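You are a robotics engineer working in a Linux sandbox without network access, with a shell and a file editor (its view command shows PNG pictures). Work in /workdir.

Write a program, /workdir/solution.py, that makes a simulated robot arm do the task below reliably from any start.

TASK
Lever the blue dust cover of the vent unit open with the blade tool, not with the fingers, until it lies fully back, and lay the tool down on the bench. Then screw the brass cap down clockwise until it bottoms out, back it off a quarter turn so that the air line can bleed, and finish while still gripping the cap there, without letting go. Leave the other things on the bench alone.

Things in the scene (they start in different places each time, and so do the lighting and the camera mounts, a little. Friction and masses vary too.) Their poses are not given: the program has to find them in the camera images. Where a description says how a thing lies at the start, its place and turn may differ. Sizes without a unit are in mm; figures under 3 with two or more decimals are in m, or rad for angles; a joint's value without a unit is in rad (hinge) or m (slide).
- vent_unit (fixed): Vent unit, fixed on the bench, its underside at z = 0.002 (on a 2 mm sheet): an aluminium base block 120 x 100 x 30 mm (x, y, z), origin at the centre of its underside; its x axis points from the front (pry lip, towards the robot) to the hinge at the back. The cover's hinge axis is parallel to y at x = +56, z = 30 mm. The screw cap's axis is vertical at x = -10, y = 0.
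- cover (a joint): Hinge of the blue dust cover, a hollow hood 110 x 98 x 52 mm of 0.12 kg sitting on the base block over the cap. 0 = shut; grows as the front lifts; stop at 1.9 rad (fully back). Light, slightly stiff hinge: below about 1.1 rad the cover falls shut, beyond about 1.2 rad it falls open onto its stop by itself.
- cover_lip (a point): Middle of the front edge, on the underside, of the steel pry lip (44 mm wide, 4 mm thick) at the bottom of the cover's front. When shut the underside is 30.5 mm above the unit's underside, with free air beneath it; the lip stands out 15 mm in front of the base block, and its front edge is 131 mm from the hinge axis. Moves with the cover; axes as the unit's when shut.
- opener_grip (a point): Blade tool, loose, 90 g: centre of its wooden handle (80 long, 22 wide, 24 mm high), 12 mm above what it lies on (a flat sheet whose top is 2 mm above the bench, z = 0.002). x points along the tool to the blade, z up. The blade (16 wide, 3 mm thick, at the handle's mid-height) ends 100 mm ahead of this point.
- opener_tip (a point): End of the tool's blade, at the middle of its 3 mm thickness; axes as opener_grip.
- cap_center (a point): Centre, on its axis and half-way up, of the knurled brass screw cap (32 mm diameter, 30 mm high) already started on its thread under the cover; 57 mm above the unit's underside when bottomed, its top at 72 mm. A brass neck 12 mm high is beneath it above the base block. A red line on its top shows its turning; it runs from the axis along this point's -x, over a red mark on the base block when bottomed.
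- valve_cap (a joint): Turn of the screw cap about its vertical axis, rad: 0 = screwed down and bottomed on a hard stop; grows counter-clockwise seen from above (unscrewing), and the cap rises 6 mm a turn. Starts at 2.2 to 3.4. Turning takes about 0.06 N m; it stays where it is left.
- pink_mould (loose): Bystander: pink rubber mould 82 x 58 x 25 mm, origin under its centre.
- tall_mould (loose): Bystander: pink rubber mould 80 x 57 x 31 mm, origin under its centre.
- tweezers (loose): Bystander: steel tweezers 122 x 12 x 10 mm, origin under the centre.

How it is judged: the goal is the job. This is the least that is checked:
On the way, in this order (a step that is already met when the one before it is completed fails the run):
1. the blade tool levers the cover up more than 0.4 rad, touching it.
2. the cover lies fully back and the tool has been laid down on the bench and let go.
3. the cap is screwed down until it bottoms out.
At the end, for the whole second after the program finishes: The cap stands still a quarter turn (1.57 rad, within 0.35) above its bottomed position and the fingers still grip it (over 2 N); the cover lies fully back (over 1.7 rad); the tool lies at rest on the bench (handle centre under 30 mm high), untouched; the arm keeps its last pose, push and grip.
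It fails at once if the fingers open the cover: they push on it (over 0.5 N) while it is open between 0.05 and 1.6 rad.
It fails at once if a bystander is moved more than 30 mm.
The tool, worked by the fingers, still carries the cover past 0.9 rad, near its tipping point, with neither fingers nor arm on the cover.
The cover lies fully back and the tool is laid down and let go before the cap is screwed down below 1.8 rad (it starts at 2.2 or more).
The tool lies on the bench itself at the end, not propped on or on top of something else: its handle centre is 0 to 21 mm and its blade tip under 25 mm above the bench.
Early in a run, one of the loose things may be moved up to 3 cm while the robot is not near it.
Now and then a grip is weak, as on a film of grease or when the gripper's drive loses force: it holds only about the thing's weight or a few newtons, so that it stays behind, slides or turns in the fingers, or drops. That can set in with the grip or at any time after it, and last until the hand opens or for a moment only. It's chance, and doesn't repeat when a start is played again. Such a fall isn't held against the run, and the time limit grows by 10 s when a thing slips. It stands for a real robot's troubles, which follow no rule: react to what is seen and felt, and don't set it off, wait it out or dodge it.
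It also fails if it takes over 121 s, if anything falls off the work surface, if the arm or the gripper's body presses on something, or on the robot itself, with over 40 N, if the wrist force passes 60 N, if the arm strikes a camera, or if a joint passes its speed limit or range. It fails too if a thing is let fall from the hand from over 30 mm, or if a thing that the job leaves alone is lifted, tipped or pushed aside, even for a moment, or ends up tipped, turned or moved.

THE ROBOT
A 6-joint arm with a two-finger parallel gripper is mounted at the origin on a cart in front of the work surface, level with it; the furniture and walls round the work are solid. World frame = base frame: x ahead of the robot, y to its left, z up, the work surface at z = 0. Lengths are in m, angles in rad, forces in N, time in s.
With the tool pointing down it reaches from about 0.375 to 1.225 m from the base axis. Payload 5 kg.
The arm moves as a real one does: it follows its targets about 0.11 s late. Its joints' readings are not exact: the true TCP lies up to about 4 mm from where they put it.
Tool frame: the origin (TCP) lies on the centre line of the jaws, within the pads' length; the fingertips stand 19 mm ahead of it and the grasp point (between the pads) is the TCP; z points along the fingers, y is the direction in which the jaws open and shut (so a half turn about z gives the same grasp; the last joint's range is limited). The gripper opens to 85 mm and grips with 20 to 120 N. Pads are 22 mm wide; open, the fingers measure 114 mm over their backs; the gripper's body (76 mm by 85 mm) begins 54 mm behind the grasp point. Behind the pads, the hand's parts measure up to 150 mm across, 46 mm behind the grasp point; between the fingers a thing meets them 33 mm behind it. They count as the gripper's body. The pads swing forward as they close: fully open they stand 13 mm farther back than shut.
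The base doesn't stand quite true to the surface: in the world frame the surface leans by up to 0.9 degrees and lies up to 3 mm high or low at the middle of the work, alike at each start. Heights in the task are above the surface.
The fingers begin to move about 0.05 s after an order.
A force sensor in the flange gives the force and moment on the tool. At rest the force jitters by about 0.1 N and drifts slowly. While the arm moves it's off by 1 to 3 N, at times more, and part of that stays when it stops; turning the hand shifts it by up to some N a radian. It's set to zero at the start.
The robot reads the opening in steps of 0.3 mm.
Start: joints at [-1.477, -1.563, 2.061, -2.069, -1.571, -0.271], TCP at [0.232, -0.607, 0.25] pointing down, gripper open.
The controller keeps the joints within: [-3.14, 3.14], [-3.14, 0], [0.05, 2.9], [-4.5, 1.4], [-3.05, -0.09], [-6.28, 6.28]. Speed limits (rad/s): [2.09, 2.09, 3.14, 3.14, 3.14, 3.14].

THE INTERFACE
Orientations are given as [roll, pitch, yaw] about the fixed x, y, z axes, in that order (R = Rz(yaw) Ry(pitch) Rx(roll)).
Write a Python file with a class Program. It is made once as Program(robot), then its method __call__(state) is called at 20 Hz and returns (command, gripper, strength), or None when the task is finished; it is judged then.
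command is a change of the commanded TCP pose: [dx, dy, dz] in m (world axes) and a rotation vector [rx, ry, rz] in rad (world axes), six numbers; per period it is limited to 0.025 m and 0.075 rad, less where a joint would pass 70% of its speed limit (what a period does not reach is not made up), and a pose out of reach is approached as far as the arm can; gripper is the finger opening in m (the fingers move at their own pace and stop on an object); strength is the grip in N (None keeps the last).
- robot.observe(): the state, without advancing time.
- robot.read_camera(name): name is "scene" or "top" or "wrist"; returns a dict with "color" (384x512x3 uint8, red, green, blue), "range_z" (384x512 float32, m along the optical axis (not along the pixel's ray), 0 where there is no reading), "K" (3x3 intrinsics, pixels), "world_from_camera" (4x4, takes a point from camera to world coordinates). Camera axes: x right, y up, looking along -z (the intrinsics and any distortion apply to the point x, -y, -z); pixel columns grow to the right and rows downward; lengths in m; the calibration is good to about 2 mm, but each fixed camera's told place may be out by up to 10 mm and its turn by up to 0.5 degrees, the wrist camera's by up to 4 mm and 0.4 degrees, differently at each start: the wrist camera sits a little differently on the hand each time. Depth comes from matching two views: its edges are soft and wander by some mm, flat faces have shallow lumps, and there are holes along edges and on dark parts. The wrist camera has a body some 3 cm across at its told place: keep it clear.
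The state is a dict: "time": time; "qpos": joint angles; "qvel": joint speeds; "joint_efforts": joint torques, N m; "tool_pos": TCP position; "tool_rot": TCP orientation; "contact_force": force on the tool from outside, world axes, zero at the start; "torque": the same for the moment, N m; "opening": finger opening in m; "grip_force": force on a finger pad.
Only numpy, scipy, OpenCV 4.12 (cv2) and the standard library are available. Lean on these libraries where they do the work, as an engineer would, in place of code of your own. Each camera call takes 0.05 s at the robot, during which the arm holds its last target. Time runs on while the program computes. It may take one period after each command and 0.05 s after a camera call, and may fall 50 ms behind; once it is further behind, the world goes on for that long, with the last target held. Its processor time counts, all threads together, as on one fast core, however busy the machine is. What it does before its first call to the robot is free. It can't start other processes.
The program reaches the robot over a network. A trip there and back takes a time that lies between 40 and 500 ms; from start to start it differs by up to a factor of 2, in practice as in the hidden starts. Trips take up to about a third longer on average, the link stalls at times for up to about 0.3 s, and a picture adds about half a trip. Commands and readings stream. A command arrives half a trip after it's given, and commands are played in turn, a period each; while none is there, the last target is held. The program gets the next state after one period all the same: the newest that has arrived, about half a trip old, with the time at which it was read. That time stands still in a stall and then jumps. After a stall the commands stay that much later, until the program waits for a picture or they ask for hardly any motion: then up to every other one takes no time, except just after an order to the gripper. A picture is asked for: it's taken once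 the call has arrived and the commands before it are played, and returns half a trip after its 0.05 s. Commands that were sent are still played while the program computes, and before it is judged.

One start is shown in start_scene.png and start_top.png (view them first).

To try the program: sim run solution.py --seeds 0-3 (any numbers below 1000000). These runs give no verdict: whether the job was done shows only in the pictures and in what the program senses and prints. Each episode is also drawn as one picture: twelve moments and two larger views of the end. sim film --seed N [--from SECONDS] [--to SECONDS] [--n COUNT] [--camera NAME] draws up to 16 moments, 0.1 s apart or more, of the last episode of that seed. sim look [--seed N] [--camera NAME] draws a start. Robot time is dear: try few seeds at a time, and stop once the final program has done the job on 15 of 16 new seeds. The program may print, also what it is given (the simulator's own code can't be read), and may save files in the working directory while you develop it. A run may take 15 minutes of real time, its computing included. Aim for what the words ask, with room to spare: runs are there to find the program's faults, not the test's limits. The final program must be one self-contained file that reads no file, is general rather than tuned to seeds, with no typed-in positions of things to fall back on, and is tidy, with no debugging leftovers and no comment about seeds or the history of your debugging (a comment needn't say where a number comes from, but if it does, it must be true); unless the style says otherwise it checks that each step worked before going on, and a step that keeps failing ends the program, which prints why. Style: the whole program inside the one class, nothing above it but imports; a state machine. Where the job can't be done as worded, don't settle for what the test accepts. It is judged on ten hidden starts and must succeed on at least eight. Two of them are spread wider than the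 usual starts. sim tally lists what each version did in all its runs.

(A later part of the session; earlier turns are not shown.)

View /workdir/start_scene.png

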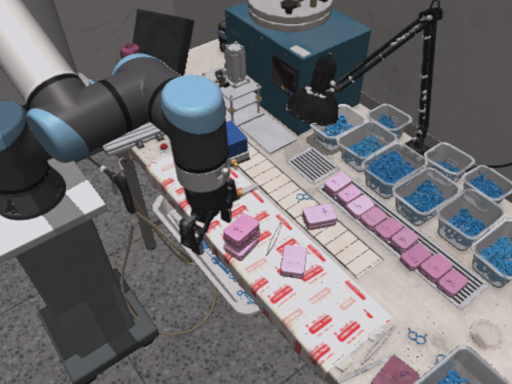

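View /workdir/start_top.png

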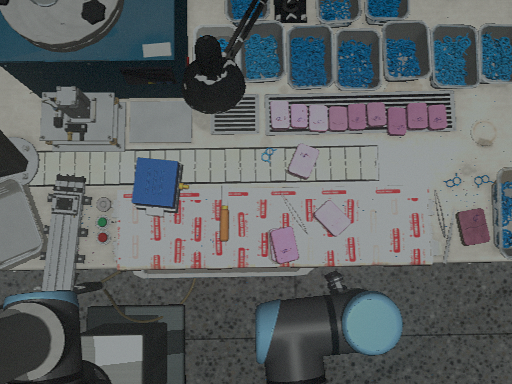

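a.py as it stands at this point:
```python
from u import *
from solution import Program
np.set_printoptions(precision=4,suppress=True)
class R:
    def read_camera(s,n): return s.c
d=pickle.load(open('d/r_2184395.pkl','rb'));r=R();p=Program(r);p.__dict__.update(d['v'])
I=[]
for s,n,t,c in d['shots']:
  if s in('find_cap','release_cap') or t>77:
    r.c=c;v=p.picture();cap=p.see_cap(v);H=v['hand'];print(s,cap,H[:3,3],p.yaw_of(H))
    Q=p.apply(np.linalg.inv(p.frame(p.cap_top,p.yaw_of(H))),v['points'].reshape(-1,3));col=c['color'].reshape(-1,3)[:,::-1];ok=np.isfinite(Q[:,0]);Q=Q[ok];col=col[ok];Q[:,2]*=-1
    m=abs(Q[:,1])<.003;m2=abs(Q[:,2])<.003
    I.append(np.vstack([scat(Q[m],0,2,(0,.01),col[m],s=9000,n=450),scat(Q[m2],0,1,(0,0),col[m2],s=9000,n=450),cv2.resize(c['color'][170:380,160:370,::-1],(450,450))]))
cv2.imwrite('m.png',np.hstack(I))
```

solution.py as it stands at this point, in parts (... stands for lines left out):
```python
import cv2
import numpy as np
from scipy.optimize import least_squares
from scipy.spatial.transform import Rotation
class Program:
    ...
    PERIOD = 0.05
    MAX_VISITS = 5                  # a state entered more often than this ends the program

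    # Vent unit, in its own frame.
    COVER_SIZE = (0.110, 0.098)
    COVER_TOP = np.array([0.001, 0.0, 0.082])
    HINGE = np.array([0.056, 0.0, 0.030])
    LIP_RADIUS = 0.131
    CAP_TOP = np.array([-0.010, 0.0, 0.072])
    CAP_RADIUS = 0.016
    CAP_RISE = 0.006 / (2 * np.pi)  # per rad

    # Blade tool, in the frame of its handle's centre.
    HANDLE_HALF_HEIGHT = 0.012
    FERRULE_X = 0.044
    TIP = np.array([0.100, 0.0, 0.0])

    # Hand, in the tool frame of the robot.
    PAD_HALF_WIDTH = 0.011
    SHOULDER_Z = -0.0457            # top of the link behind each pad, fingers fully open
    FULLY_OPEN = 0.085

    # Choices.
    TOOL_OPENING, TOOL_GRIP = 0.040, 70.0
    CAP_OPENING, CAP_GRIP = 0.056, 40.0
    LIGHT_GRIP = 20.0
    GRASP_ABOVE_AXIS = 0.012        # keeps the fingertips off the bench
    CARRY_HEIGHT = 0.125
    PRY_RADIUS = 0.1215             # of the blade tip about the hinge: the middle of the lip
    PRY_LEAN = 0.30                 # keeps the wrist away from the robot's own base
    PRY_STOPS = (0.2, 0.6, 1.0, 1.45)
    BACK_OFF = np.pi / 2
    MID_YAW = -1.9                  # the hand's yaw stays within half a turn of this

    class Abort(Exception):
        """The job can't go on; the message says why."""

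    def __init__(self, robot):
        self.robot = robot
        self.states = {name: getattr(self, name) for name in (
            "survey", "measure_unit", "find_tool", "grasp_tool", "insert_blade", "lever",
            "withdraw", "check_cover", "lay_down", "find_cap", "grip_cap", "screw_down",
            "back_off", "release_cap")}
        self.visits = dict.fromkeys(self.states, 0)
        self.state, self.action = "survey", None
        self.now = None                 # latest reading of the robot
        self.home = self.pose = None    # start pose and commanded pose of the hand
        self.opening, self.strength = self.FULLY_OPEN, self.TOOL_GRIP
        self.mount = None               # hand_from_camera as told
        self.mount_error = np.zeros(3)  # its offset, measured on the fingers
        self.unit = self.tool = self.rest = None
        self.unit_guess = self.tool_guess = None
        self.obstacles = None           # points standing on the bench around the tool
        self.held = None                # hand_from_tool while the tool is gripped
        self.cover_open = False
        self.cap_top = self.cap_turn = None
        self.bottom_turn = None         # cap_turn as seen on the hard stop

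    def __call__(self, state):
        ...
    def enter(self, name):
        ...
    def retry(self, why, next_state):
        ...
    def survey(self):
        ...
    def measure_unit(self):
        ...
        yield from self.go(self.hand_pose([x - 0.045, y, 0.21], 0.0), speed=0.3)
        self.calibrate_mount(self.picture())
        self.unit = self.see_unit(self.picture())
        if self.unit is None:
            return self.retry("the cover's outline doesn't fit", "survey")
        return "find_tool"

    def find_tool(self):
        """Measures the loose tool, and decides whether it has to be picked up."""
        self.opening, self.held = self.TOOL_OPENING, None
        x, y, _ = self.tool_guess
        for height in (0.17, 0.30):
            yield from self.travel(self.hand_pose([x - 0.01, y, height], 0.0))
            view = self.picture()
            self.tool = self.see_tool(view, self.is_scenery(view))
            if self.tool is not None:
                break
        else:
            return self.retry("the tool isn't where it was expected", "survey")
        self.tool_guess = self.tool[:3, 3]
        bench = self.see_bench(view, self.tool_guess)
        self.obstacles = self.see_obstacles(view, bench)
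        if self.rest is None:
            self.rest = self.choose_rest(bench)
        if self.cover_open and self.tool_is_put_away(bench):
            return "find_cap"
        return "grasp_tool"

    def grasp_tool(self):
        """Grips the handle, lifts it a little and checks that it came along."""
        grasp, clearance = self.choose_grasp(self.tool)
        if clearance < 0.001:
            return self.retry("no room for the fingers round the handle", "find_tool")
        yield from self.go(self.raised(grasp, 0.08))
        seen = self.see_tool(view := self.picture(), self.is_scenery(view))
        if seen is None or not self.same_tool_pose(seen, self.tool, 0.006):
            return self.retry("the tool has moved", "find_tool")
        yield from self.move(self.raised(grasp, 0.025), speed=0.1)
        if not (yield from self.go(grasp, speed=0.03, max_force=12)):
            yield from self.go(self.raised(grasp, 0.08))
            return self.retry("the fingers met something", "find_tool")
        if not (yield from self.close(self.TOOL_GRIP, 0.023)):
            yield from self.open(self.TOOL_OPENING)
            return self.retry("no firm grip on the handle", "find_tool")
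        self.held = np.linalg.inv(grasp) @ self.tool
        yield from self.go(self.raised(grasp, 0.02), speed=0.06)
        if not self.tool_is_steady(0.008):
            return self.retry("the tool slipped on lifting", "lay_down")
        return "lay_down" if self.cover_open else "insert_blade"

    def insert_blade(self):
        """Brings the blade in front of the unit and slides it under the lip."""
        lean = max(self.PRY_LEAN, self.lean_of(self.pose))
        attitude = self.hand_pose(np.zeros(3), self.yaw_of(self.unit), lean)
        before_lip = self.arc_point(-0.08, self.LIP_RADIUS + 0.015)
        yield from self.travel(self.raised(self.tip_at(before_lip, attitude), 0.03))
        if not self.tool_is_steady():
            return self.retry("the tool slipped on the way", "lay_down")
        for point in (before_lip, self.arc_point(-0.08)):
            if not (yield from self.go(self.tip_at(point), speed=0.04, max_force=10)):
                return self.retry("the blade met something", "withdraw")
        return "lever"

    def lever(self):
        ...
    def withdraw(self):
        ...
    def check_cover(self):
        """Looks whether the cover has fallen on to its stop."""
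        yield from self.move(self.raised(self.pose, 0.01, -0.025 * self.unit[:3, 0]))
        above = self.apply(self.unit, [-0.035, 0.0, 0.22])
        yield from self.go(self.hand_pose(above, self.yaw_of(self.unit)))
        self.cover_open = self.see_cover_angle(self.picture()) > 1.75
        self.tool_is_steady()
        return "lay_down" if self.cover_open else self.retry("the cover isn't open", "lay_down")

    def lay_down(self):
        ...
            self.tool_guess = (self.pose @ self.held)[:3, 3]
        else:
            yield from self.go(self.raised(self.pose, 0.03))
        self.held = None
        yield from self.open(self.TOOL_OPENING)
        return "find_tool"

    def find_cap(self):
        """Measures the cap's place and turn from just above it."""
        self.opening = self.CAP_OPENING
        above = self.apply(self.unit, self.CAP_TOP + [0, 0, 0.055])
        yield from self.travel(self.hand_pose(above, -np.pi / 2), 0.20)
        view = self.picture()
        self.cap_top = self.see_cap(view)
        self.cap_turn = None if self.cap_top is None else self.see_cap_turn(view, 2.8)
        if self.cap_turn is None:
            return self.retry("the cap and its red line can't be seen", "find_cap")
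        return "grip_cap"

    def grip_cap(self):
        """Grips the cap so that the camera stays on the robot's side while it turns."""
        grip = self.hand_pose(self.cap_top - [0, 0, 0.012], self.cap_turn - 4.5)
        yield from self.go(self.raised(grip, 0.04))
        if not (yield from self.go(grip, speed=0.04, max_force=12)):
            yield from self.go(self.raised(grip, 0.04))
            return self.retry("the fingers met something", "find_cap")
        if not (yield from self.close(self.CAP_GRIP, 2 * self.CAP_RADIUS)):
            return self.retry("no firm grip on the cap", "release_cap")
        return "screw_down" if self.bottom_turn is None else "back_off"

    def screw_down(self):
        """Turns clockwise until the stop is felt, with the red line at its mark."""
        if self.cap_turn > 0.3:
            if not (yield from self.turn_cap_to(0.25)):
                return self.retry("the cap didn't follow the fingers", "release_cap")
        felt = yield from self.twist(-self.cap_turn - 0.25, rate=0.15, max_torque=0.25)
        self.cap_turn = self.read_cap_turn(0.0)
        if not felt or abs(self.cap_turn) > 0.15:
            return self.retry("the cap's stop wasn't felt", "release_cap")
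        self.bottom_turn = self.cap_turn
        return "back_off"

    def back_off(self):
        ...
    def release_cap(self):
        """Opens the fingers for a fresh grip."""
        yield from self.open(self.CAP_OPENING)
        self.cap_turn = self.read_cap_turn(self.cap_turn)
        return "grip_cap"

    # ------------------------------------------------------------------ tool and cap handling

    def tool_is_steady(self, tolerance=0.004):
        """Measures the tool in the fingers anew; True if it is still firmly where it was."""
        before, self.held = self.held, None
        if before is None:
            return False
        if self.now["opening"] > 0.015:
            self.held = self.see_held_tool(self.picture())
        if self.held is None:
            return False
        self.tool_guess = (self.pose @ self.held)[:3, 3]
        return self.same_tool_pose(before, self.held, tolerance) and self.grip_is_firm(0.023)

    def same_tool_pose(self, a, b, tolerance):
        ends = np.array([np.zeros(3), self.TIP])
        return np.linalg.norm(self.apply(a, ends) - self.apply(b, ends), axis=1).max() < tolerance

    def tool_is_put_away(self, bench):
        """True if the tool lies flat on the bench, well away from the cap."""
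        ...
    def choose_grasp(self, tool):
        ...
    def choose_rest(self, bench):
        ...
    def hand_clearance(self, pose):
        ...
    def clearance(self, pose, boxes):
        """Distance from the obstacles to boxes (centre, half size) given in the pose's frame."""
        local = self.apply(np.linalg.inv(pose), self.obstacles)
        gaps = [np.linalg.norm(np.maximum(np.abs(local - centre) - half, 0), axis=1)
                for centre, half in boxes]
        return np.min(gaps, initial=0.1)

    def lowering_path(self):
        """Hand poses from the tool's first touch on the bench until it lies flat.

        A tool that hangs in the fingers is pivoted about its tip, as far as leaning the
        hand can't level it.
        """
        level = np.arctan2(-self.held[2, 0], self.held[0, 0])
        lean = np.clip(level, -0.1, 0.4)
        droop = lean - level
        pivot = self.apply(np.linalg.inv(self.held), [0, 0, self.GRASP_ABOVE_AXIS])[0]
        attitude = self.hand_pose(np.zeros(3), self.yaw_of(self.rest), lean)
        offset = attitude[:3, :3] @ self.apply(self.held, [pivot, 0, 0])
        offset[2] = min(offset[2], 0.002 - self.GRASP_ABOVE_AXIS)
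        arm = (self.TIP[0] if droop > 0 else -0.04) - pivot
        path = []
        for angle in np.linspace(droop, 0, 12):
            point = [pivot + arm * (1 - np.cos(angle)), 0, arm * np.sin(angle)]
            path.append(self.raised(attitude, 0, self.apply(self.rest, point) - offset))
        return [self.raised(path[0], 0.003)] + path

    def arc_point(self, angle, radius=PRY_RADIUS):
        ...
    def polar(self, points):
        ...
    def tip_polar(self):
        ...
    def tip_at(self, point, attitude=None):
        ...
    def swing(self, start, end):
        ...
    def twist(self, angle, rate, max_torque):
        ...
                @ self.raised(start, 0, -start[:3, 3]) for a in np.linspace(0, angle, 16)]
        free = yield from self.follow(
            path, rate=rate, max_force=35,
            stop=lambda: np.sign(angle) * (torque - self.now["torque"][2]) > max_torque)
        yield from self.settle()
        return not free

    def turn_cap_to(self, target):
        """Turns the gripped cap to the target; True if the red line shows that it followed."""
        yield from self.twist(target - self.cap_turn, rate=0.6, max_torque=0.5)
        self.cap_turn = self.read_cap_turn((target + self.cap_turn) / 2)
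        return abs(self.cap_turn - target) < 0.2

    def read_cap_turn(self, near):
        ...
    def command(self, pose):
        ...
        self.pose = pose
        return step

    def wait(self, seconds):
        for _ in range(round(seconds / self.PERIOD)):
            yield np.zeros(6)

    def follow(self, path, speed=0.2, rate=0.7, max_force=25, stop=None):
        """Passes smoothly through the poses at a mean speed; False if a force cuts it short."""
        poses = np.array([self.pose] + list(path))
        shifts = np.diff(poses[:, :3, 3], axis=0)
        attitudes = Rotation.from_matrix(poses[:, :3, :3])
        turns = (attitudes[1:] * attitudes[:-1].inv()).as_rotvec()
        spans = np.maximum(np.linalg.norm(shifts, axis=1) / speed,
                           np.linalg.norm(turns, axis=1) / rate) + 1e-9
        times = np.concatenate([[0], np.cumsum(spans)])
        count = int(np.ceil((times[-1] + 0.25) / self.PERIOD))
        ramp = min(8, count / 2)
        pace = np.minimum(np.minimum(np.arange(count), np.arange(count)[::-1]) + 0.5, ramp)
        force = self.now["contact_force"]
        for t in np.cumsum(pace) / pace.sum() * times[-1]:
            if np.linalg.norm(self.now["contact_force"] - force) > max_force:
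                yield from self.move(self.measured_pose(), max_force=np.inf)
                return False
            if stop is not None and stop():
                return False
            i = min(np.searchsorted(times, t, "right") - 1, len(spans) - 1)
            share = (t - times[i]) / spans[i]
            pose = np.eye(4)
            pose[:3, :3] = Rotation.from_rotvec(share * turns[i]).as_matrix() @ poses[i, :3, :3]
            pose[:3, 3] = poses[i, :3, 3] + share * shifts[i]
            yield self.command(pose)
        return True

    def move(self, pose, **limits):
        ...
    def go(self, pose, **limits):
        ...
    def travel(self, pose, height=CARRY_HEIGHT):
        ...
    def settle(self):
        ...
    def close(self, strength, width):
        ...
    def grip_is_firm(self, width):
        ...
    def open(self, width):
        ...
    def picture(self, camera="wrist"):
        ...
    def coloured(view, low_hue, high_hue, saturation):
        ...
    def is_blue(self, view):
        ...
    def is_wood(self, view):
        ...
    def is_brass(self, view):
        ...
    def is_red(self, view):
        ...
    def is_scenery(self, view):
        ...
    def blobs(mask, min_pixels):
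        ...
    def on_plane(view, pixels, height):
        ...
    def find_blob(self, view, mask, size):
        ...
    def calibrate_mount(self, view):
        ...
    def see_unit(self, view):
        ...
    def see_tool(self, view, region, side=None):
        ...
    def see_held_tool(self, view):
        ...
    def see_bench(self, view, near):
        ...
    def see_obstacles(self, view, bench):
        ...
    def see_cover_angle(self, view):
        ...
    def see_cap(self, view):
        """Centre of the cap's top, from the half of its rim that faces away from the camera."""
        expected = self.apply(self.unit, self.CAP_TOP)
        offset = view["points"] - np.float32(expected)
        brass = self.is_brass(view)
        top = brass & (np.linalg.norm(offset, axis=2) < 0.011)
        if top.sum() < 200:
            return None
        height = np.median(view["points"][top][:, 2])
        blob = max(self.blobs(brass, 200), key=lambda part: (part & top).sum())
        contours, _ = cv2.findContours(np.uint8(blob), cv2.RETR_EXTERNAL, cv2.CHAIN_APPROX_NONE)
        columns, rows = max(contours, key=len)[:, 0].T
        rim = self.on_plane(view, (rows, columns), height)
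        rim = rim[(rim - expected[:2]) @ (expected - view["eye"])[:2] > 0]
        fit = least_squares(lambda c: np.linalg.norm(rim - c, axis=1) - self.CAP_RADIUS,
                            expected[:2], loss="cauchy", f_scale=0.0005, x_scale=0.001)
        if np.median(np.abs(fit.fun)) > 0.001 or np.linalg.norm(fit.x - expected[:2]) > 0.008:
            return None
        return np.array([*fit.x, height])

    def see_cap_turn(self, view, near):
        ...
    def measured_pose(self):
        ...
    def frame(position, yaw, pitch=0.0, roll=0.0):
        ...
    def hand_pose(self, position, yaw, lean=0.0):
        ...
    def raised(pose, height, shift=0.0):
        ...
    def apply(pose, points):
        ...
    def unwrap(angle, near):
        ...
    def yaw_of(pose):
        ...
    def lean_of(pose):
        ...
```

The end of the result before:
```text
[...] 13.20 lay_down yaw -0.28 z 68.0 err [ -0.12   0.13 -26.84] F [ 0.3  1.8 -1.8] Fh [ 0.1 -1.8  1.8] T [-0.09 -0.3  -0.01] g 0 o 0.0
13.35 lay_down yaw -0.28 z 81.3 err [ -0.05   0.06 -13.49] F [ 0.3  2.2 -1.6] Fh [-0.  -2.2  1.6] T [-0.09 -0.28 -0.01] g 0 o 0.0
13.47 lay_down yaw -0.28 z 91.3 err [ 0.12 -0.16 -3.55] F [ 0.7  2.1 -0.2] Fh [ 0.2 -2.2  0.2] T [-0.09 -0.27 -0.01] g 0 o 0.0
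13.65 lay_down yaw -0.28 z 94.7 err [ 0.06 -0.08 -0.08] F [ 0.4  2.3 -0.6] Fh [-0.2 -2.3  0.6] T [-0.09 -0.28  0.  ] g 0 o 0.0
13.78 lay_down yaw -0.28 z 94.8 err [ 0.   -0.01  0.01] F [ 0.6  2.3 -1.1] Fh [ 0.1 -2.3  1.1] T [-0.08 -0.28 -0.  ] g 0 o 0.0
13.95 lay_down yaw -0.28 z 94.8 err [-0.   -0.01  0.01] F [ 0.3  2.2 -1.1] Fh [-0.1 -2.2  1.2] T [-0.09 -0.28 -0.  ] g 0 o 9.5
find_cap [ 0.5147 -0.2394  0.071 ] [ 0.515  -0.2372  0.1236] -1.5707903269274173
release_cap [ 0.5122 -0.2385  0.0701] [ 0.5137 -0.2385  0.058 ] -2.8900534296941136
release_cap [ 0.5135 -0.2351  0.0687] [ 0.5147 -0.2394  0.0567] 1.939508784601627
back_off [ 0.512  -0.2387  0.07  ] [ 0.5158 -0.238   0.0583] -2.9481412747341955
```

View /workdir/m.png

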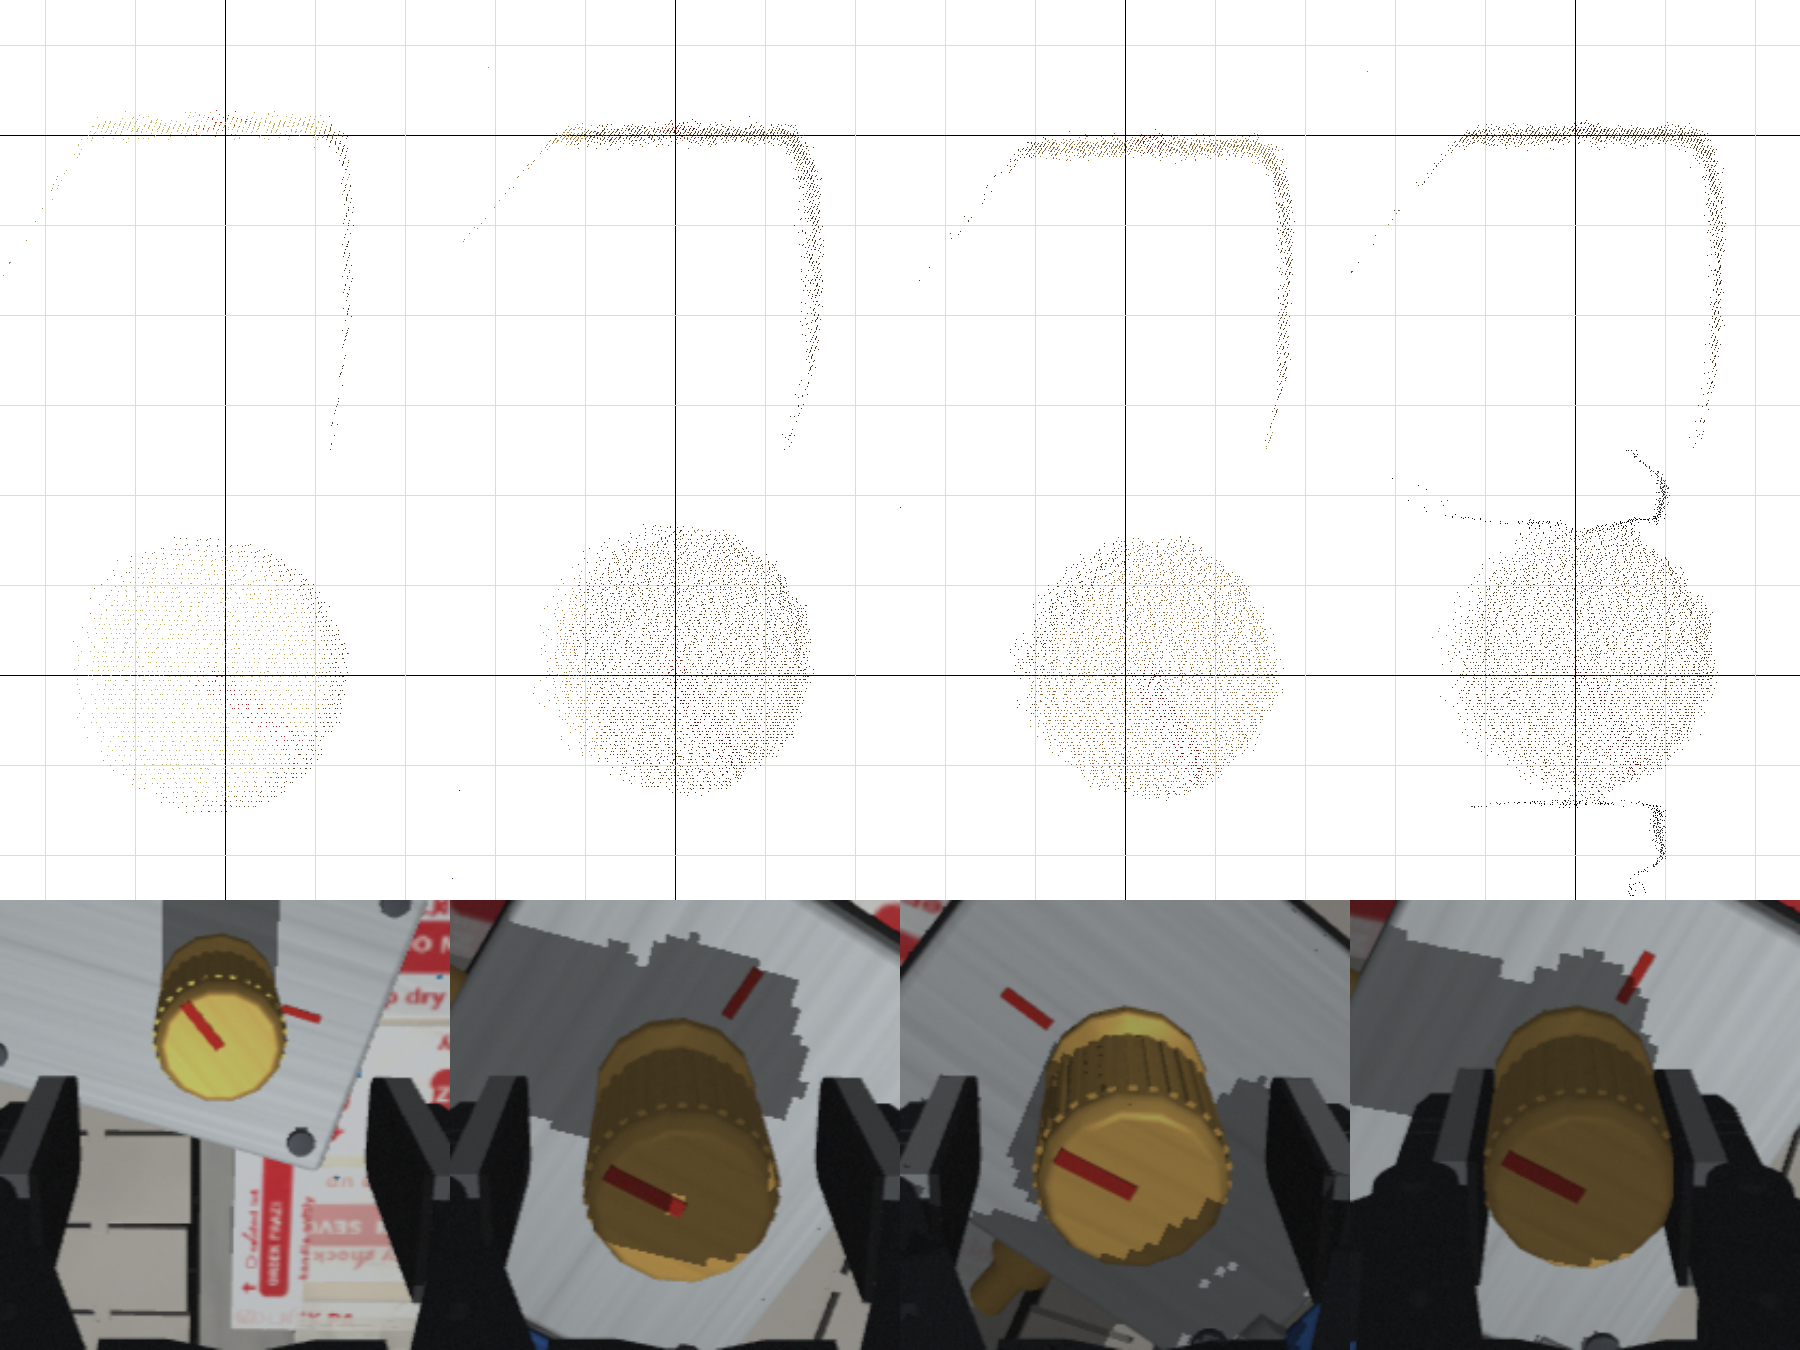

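```bash
cd /workdir; python3 - <<'E'
s=open('solution.py').read()
def rep(a,b):
    global s
    assert s.count(a)==1,a
    s=s.replace(a,b)
def between(a,b,new):
    global s
    i=s.index(a);j=s.index(b,i);s=s[:i]+new+s[j:]
rep('''    CAP_RADIUS = 0.016
''','''    CAP_RADIUS = 0.016
    CAP_RIM_RADIUS = 0.014          # of its top face, inside the chamfer
''')
rep("0.056, 40.0","0.056, 30.0")
rep('''    PRY_STOPS = (0.2, 0.6, 1.0, 1.45)
''','''    PRY_ENTRY = -0.105              # angle about the hinge at which the tip passes under the lip
    PRY_STOPS = (0.2, 0.6, 1.0, 1.45)
    YIELDING = np.array([35e-6, 35e-6, 8e-6])   # m/s per N on the gripped cap
''')
s=s.replace("self.arc_point(-0.08","self.arc_point(self.PRY_ENTRY")
rep('''        self.bottom_turn = None         # cap_turn as seen on the hard stop
''','''        self.bottom_turn = None         # cap_turn as seen on the hard stop
        self.unloaded = None            # reading just before the fingers close on the cap
''')
between("    def find_tool","        bench = self.see_bench",'''    def find_tool(self):
        """Measures the loose tool, and decides whether it has to be picked up."""
        self.opening = self.TOOL_OPENING
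        x, y, _ = self.tool_guess
        for height in (0.17, 0.30):
            yield from self.travel(self.hand_pose([x - 0.01, y, height], 0.0))
            view = self.picture()
            self.tool = self.see_tool(view, self.is_scenery(view))
            if self.tool is not None:
                break
        else:
            return self.retry("the tool isn't where it was expected", "survey")
        self.tool_guess = self.tool[:3, 3]
        if np.linalg.norm(self.tool_guess[:2] - [x, y]) > 0.06:
            return "find_tool"
''')
between("        grasp, clearance = self.choose_grasp(self.tool)","        yield from self.move(self.raised(grasp, 0.025)",'''        yield from self.go(self.raised(self.choose_grasp(self.tool)[0], 0.08))
        view = self.picture()
        seen = self.see_tool(view, self.is_scenery(view))
        if seen is None or not self.same_tool_pose(seen, self.tool, 0.012):
            return self.retry("the tool has moved", "find_tool")
        self.tool = seen
        grasp, clearance = self.choose_grasp(self.tool)
        if clearance < 0.001:
            return self.retry("no room for the fingers round the handle", "find_tool")
''')
rep('''            return self.retry("the tool slipped on lifting", "lay_down")
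''','''            yield from self.set_down(self.frame(self.tool[:3, 3], self.yaw_of(self.tool)))
            return self.retry("the tool slipped on lifting", "find_tool")
''')
between("        above = self.apply(self.unit, [-0.035","    def find_cap",'''        above = self.apply(self.unit, [-0.055, 0.0, 0.19])
        yield from self.go(self.hand_pose(above, self.yaw_of(self.unit), -0.15))
        view = self.picture()
        self.cover_open = self.see_cover_angle(view) > 1.75
        self.tool_is_steady(view=view)
        return "lay_down" if self.cover_open else self.retry("the cover isn't open", "lay_down")

    def lay_down(self):
        """Carries the tool to its resting place and lets go of it there."""
        if self.held is not None:
            yield from self.travel(self.raised(self.lowering_path(self.rest)[0], 0.02))
            self.tool_is_steady()
        yield from self.set_down(self.rest)
        return "find_tool"

''')
between("        yield from self.go(self.raised(grip, 0.04))\n        if not","    def screw_down",'''        if self.pose[2, 3] > grip[2, 3] + 0.02:
            yield from self.move(self.raised(grip, 0.04))
        if not (yield from self.go(grip, speed=0.04, max_force=12)):
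            yield from self.go(self.raised(grip, 0.05))
            return self.retry("the fingers met something", "find_cap")
        yield from self.wait(0.15)
        self.unloaded = self.now
        if not (yield from self.close(self.CAP_GRIP, 2 * self.CAP_RADIUS)):
            return self.retry("no firm grip on the cap", "release_cap")
        return "screw_down" if self.bottom_turn is None else "back_off"

''')
rep("felt = yield from self.twist(-self.cap_turn - 0.25, rate=0.15, max_torque=0.25)","felt = yield from self.twist(-self.cap_turn - 0.25, rate=0.15)")
rep("self.twist(target - self.cap_turn, rate=0.6, max_torque=0.5)","self.twist(target - self.cap_turn, rate=0.6)")
rep("    BACK_OFF = np.pi / 2\n","    STOP_TORQUE = 0.25              # N m: well above the thread's friction\n    BACK_OFF = np.pi / 2\n")
between("    def tool_is_steady","    def same_tool_pose",'''    def tool_is_steady(self, tolerance=0.004, view=None):
        """Measures the tool in the fingers anew; True if it is still firmly where it was."""
        before, self.held = self.held, None
        if before is None:
            return False
        if self.now["opening"] > 0.015:
            self.held = self.see_held_tool(view or self.picture())
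        if self.held is None:
            self.tool_guess = (self.tool_guess + self.pose[:3, 3]) / 2
            return False
        self.tool_guess = (self.pose @ self.held)[:3, 3]
        return self.same_tool_pose(before, self.held, tolerance) and self.grip_is_firm(0.023)

    def set_down(self, place):
        """Lowers the tool, if it is still held, on to the place and opens the fingers."""
        if self.held is not None:
            path = self.lowering_path(place)
            yield from self.go(path[0], speed=0.04, max_force=10)
            self.strength = self.LIGHT_GRIP
            yield from self.follow(path[1:], speed=0.03, max_force=15)
            yield from self.settle()
            self.tool_guess, self.held = place[:3, 3], None
        yield from self.open(self.TOOL_OPENING)

''')
rep("def lowering_path(self):","def lowering_path(self, place):")
rep("self.yaw_of(self.rest), lean)","self.yaw_of(place), lean)")
rep("self.apply(self.rest, point)","self.apply(place, point)")
between("    def twist","    def turn_cap_to",'''    def twist(self, angle, rate):
        """Turns the gripped cap, pausing while it is pushed hard; True if the stop is felt."""
        steps, felt = list(angle * self.pace(abs(angle) / rate)), False
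        deadline = self.now["time"] + abs(angle) / rate + 6
        while steps and not felt and self.now["time"] < deadline:
            if not self.grip_is_firm(2 * self.CAP_RADIUS):
                break
            yield self.comply(steps.pop(0) if np.linalg.norm(self.load()) < 20 else 0.0)
            torque = self.now["torque"][2] - self.unloaded["torque"][2]
            felt = -np.sign(angle) * torque > self.STOP_TORQUE
        for _ in range(8):
            yield self.comply(0.0)
        self.cap_top[:2] = self.pose[:2, 3]
        return felt

    def load(self):
        return self.now["contact_force"] - self.unloaded["contact_force"]

    def comply(self, turn):
        """One period's turn along the cap's thread, giving way to the force on the hand."""
        shift = self.YIELDING * self.load() * self.PERIOD + [0, 0, self.CAP_RISE * turn]
        return self.command(self.hand_pose(self.pose[:3, 3] + shift, self.yaw_of(self.pose) + turn))

''')
rep("speed=0.2, rate=0.7, max_force=25, stop=None","speed=0.2, rate=0.9, max_force=25")
between("        count = int(np.ceil((times","        force = self.now","")
rep("np.cumsum(pace) / pace.sum() * times[-1]","np.cumsum(self.pace(times[-1])) * times[-1]")
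rep('''            if stop is not None and stop():
                return False
''','')
rep('''    def follow(''','''    def pace(self, seconds):
        """Shares of a motion for each period, with a soft start and end."""
        periods = np.arange(np.ceil((seconds + 0.25) / self.PERIOD))
        speeds = np.minimum(np.minimum(periods, periods[::-1]) + 0.5, 8)
        return speeds / speeds.sum()

    def follow(''')
rep('''        rim = rim[(rim - expected[:2]) @ (expected - view["eye"])[:2] > 0]
''','''        away = (expected - view["eye"])[:2]
        rim = rim[(rim - expected[:2]) @ away > 0.005 * np.linalg.norm(away)]
        if len(rim) < 20:
            return None
''')
rep("axis=1) - self.CAP_RADIUS,","axis=1) - self.CAP_RIM_RADIUS,")
rep("from the half of its rim","from the part of its rim")
open('solution.py','w').write(s)
E
python3 a.py; python3 mk.py; sim run dbg.py --seeds 3-5
```

```text
find_cap [ 0.5145 -0.237   0.071 ] [ 0.515  -0.2372  0.1236] -1.5707903269274173
release_cap [ 0.5145 -0.2377  0.0701] [ 0.5137 -0.2385  0.058 ] -2.8900534296941136
release_cap [ 0.5145 -0.2373  0.0687] [ 0.5147 -0.2394  0.0567] 1.939508784601627
back_off [ 0.5143 -0.238   0.07  ] [ 0.5158 -0.238   0.0583] -2.9481412747341955
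seed 3: ran (54.48 s)
  peaks (forces smoothed over 0.04 s; joint_speed as a share of its limit): {'wrist_N': 11.26, 'joint_speed': 0.38}
  printed:
    0.0 survey 
    0.3 measure_unit 
       3.0 calibrate_mount [ 0.0005  0.0006 -0.0031]
       3.0 see_unit (array([ 0.4819, -0.2272, -0.0018]), np.float64(-0.043))
    3.0 find_tool 
    5.2 grasp_tool (array([ 0.4083, -0.3788,  0.0115]), np.float64(-0.37), np.float64(0.005), np.float64(0.0241), array([ 0.4136, -0.3648,  0.0117]))
       10.7 see_held_tool (array([0.0857, 0.0001, 0.0007]), 0.143, 69, 0.0204)
    10.7 insert_blade 
       14.1 see_held_tool (array([0.0856, 0.0001, 0.0006]), 0.143, 68, 0.0204)
    17.1 lever 
       18.3 see_held_tool (array([0.0856, 0.0001, 0.0007]), 0.142, 69, 0.0204)
       20.0 see_held_tool (array([0.0855, 0.0001, 0.0005]), 0.144, 69, 0.0204)
       21.8 see_held_tool (array([0.0858, 0.0002, 0.0007]), 0.143, 69, 0.0204)
       23.7 see_held_tool (array([0.0857, 0.0001, 0.0008]), 0.142, 69, 0.0204)
    23.7 check_cover 
       25.6 see_cover_angle 1.912
       25.6 see_held_tool (array([0.0853, 0.0001, 0.0006]), 0.144, 69, 0.0204)
    25.6 lay_down 
       28.3 see_held_tool (array([0.0856, 0.0001, 0.0005]), 0.144, 69, 0.0204)
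    30.8 find_tool 
    32.7 find_cap (array([ 0.4126, -0.3632,  0.0113]), np.float64(-0.36), np.float64(0.01), np.float64(0.0399), array([ 0.4136, -0.3648,  0.0117]))
       36.7 see_cap (array([ 0.4723, -0.2269,  0.0725]), array([-0.0096, -0.0001,  0.0742]))
       36.7 see_cap_turn 3.058
    36.7 grip_cap 
    39.9 screw_down 
       45.3 see_cap_turn 0.275
       48.5 see_cap_turn -0.015
    48.5 back_off 
       52.1 see_cap_turn 1.501
    Done: cover open, tool laid down, cap held a quarter turn above its stop.
    /workdir/d/r_2187232.pkl
seed 4: ran (65.37 s)
  peaks (forces smoothed over 0.04 s; joint_speed as a share of its limit): {'wrist_N': 14.68, 'joint_speed': 0.37}
  printed:
    0.0 survey 
    0.2 measure_unit 
       3.1 calibrate_mount [0.0005 0.0008 0.0024]
       3.1 see_unit (array([ 0.5327, -0.264 , -0.0028]), np.float64(-0.446))
    3.1 find_tool 
    5.3 grasp_tool (array([ 0.4434, -0.4072,  0.0102]), np.float64(-0.24), np.float64(0.006), np.float64(0.0325), array([ 0.4434, -0.4072,  0.0102]))
       10.7 see_held_tool (array([ 0.0876, -0.0019,  0.0193]), 0.141, 3, 0.0212)
    14.0 s, grasp_tool: the tool slipped on lifting
    14.0 find_tool 
    15.6 grasp_tool (array([ 0.4476, -0.3928,  0.0104]), np.float64(-0.1), np.float64(0.005), np.float64(0.0233), array([ 0.4434, -0.4072,  0.0102]))
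       21.0 see_held_tool (array([ 0.0854, -0.0001,  0.0003]), 0.143, 69, 0.0204)
    21.0 insert_blade 
       24.6 see_held_tool (array([ 0.0855, -0.    ,  0.0003]), 0.142, 68, 0.0204)
    27.4 lever 
       28.6 see_held_tool (array([ 0.0856, -0.0001,  0.0002]), 0.143, 68, 0.0204)
       30.4 see_held_tool (array([ 0.0854, -0.0001,  0.0004]), 0.141, 68, 0.0204)
       32.2 see_held_tool (array([ 0.0855, -0.0002,  0.0004]), 0.142, 69, 0.0204)
       34.1 see_held_tool (array([ 0.0855, -0.0001,  0.0002]), 0.142, 69, 0.0204)
    34.1 check_cover 
       36.0 see_cover_angle 1.923
       36.0 see_held_tool (array([ 0.0854, -0.0001,  0.0002]), 0.143, 69, 0.0204)
    36.0 lay_down 
       39.0 see_held_tool (array([ 0.0854, -0.0001,  0.0003]), 0.143, 69, 0.0204)
    41.4 find_tool 
    43.1 find_cap (array([ 0.4428, -0.4059,  0.0103]), np.float64(-0.24), np.float64(0.001), np.float64(0.0334), array([ 0.4434, -0.4072,  0.0102]))
       47.2 see_cap (array([ 0.5241, -0.2602,  0.0724]), array([-0.0094, -0.0004,  0.0752]))
       47.2 see_cap_turn 3.239
    47.2 grip_cap 
    50.6 screw_down 
       56.2 see_cap_turn 0.257
       59.4 see_cap_turn -0.019
    59.4 back_off 
       63.0 see_cap_turn 1.504
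    Done: cover open, tool laid down, cap held a quarter turn above its stop.
    /workdir/d/r_2187563.pkl
seed 5: ran (55.85 s)
  peaks (forces smoothed over 0.04 s; joint_speed as a share of its limit): {'wrist_N': 9.24, 'joint_speed': 0.39}
  printed:
    0.0 survey 
    0.1 measure_unit 
       3.3 calibrate_mount [0.0025 0.0015 0.0009]
       3.3 see_unit (array([ 0.489 , -0.1768, -0.0035]), np.float64(-0.338))
    3.3 find_tool 
    5.6 grasp_tool (array([ 0.383 , -0.3466,  0.0097]), np.float64(-0.16), np.float64(0.005), np.float64(0.0537), array([ 0.3854, -0.3318,  0.0101]))
       10.7 see_held_tool (array([ 0.0854,  0.0001, -0.0002]), 0.148, 68, 0.0204)
    10.7 insert_blade 
       14.4 see_held_tool (array([ 0.0855,  0.0001, -0.0001]), 0.145, 68, 0.0204)
    17.2 lever 
       18.4 see_held_tool (array([0.0855, 0.0002, 0.    ]), 0.144, 68, 0.0204)
       20.1 see_held_tool (array([0.0855, 0.0001, 0.0003]), 0.142, 69, 0.0204)
       21.8 see_held_tool (array([ 0.0854,  0.0002, -0.0001]), 0.146, 69, 0.0204)
       23.6 see_held_tool (array([ 0.0853,  0.0002, -0.0004]), 0.149, 69, 0.0204)
    23.6 check_cover 
       25.4 see_cover_angle 1.919
       25.4 see_held_tool (array([ 0.0854,  0.0001, -0.0002]), 0.147, 69, 0.0204)
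    25.4 lay_down 
       28.2 see_held_tool (array([ 0.0853,  0.    , -0.    ]), 0.145, 69, 0.0204)
    30.5 find_tool 
    32.2 find_cap (array([ 0.3849, -0.3308,  0.0095]), np.float64(-0.15), np.float64(0.003), np.float64(0.0584), array([ 0.3854, -0.3318,  0.0101]))
       36.3 see_cap (array([ 0.4791, -0.1733,  0.0706]), array([-0.0105, -0.0001,  0.074 ]))
       36.3 see_cap_turn 2.26
    36.3 grip_cap 
    40.2 screw_down 
       43.4 see_cap_turn 0.65
    43.4 s, screw_down: the cap didn't follow the fingers
    43.4 release_cap 
       44.1 see_cap_turn 0.652
    44.1 grip_cap 
    45.5 screw_down 
       46.9 see_cap_turn 0.254
       49.8 see_cap_turn -0.021
    49.8 back_off 
       53.5 see_cap_turn 1.51
    Done: cover open, tool laid down, cap held a quarter turn above its stop.
    /workdir/d/r_2187304.pkl
seed 3 drawn, picture: /workdir/pics/film_8_3.png
seed 4 drawn, picture: /workdir/pics/film_8_4.png
seed 5 drawn, picture: /workdir/pics/film_8_5.png
3 run
```

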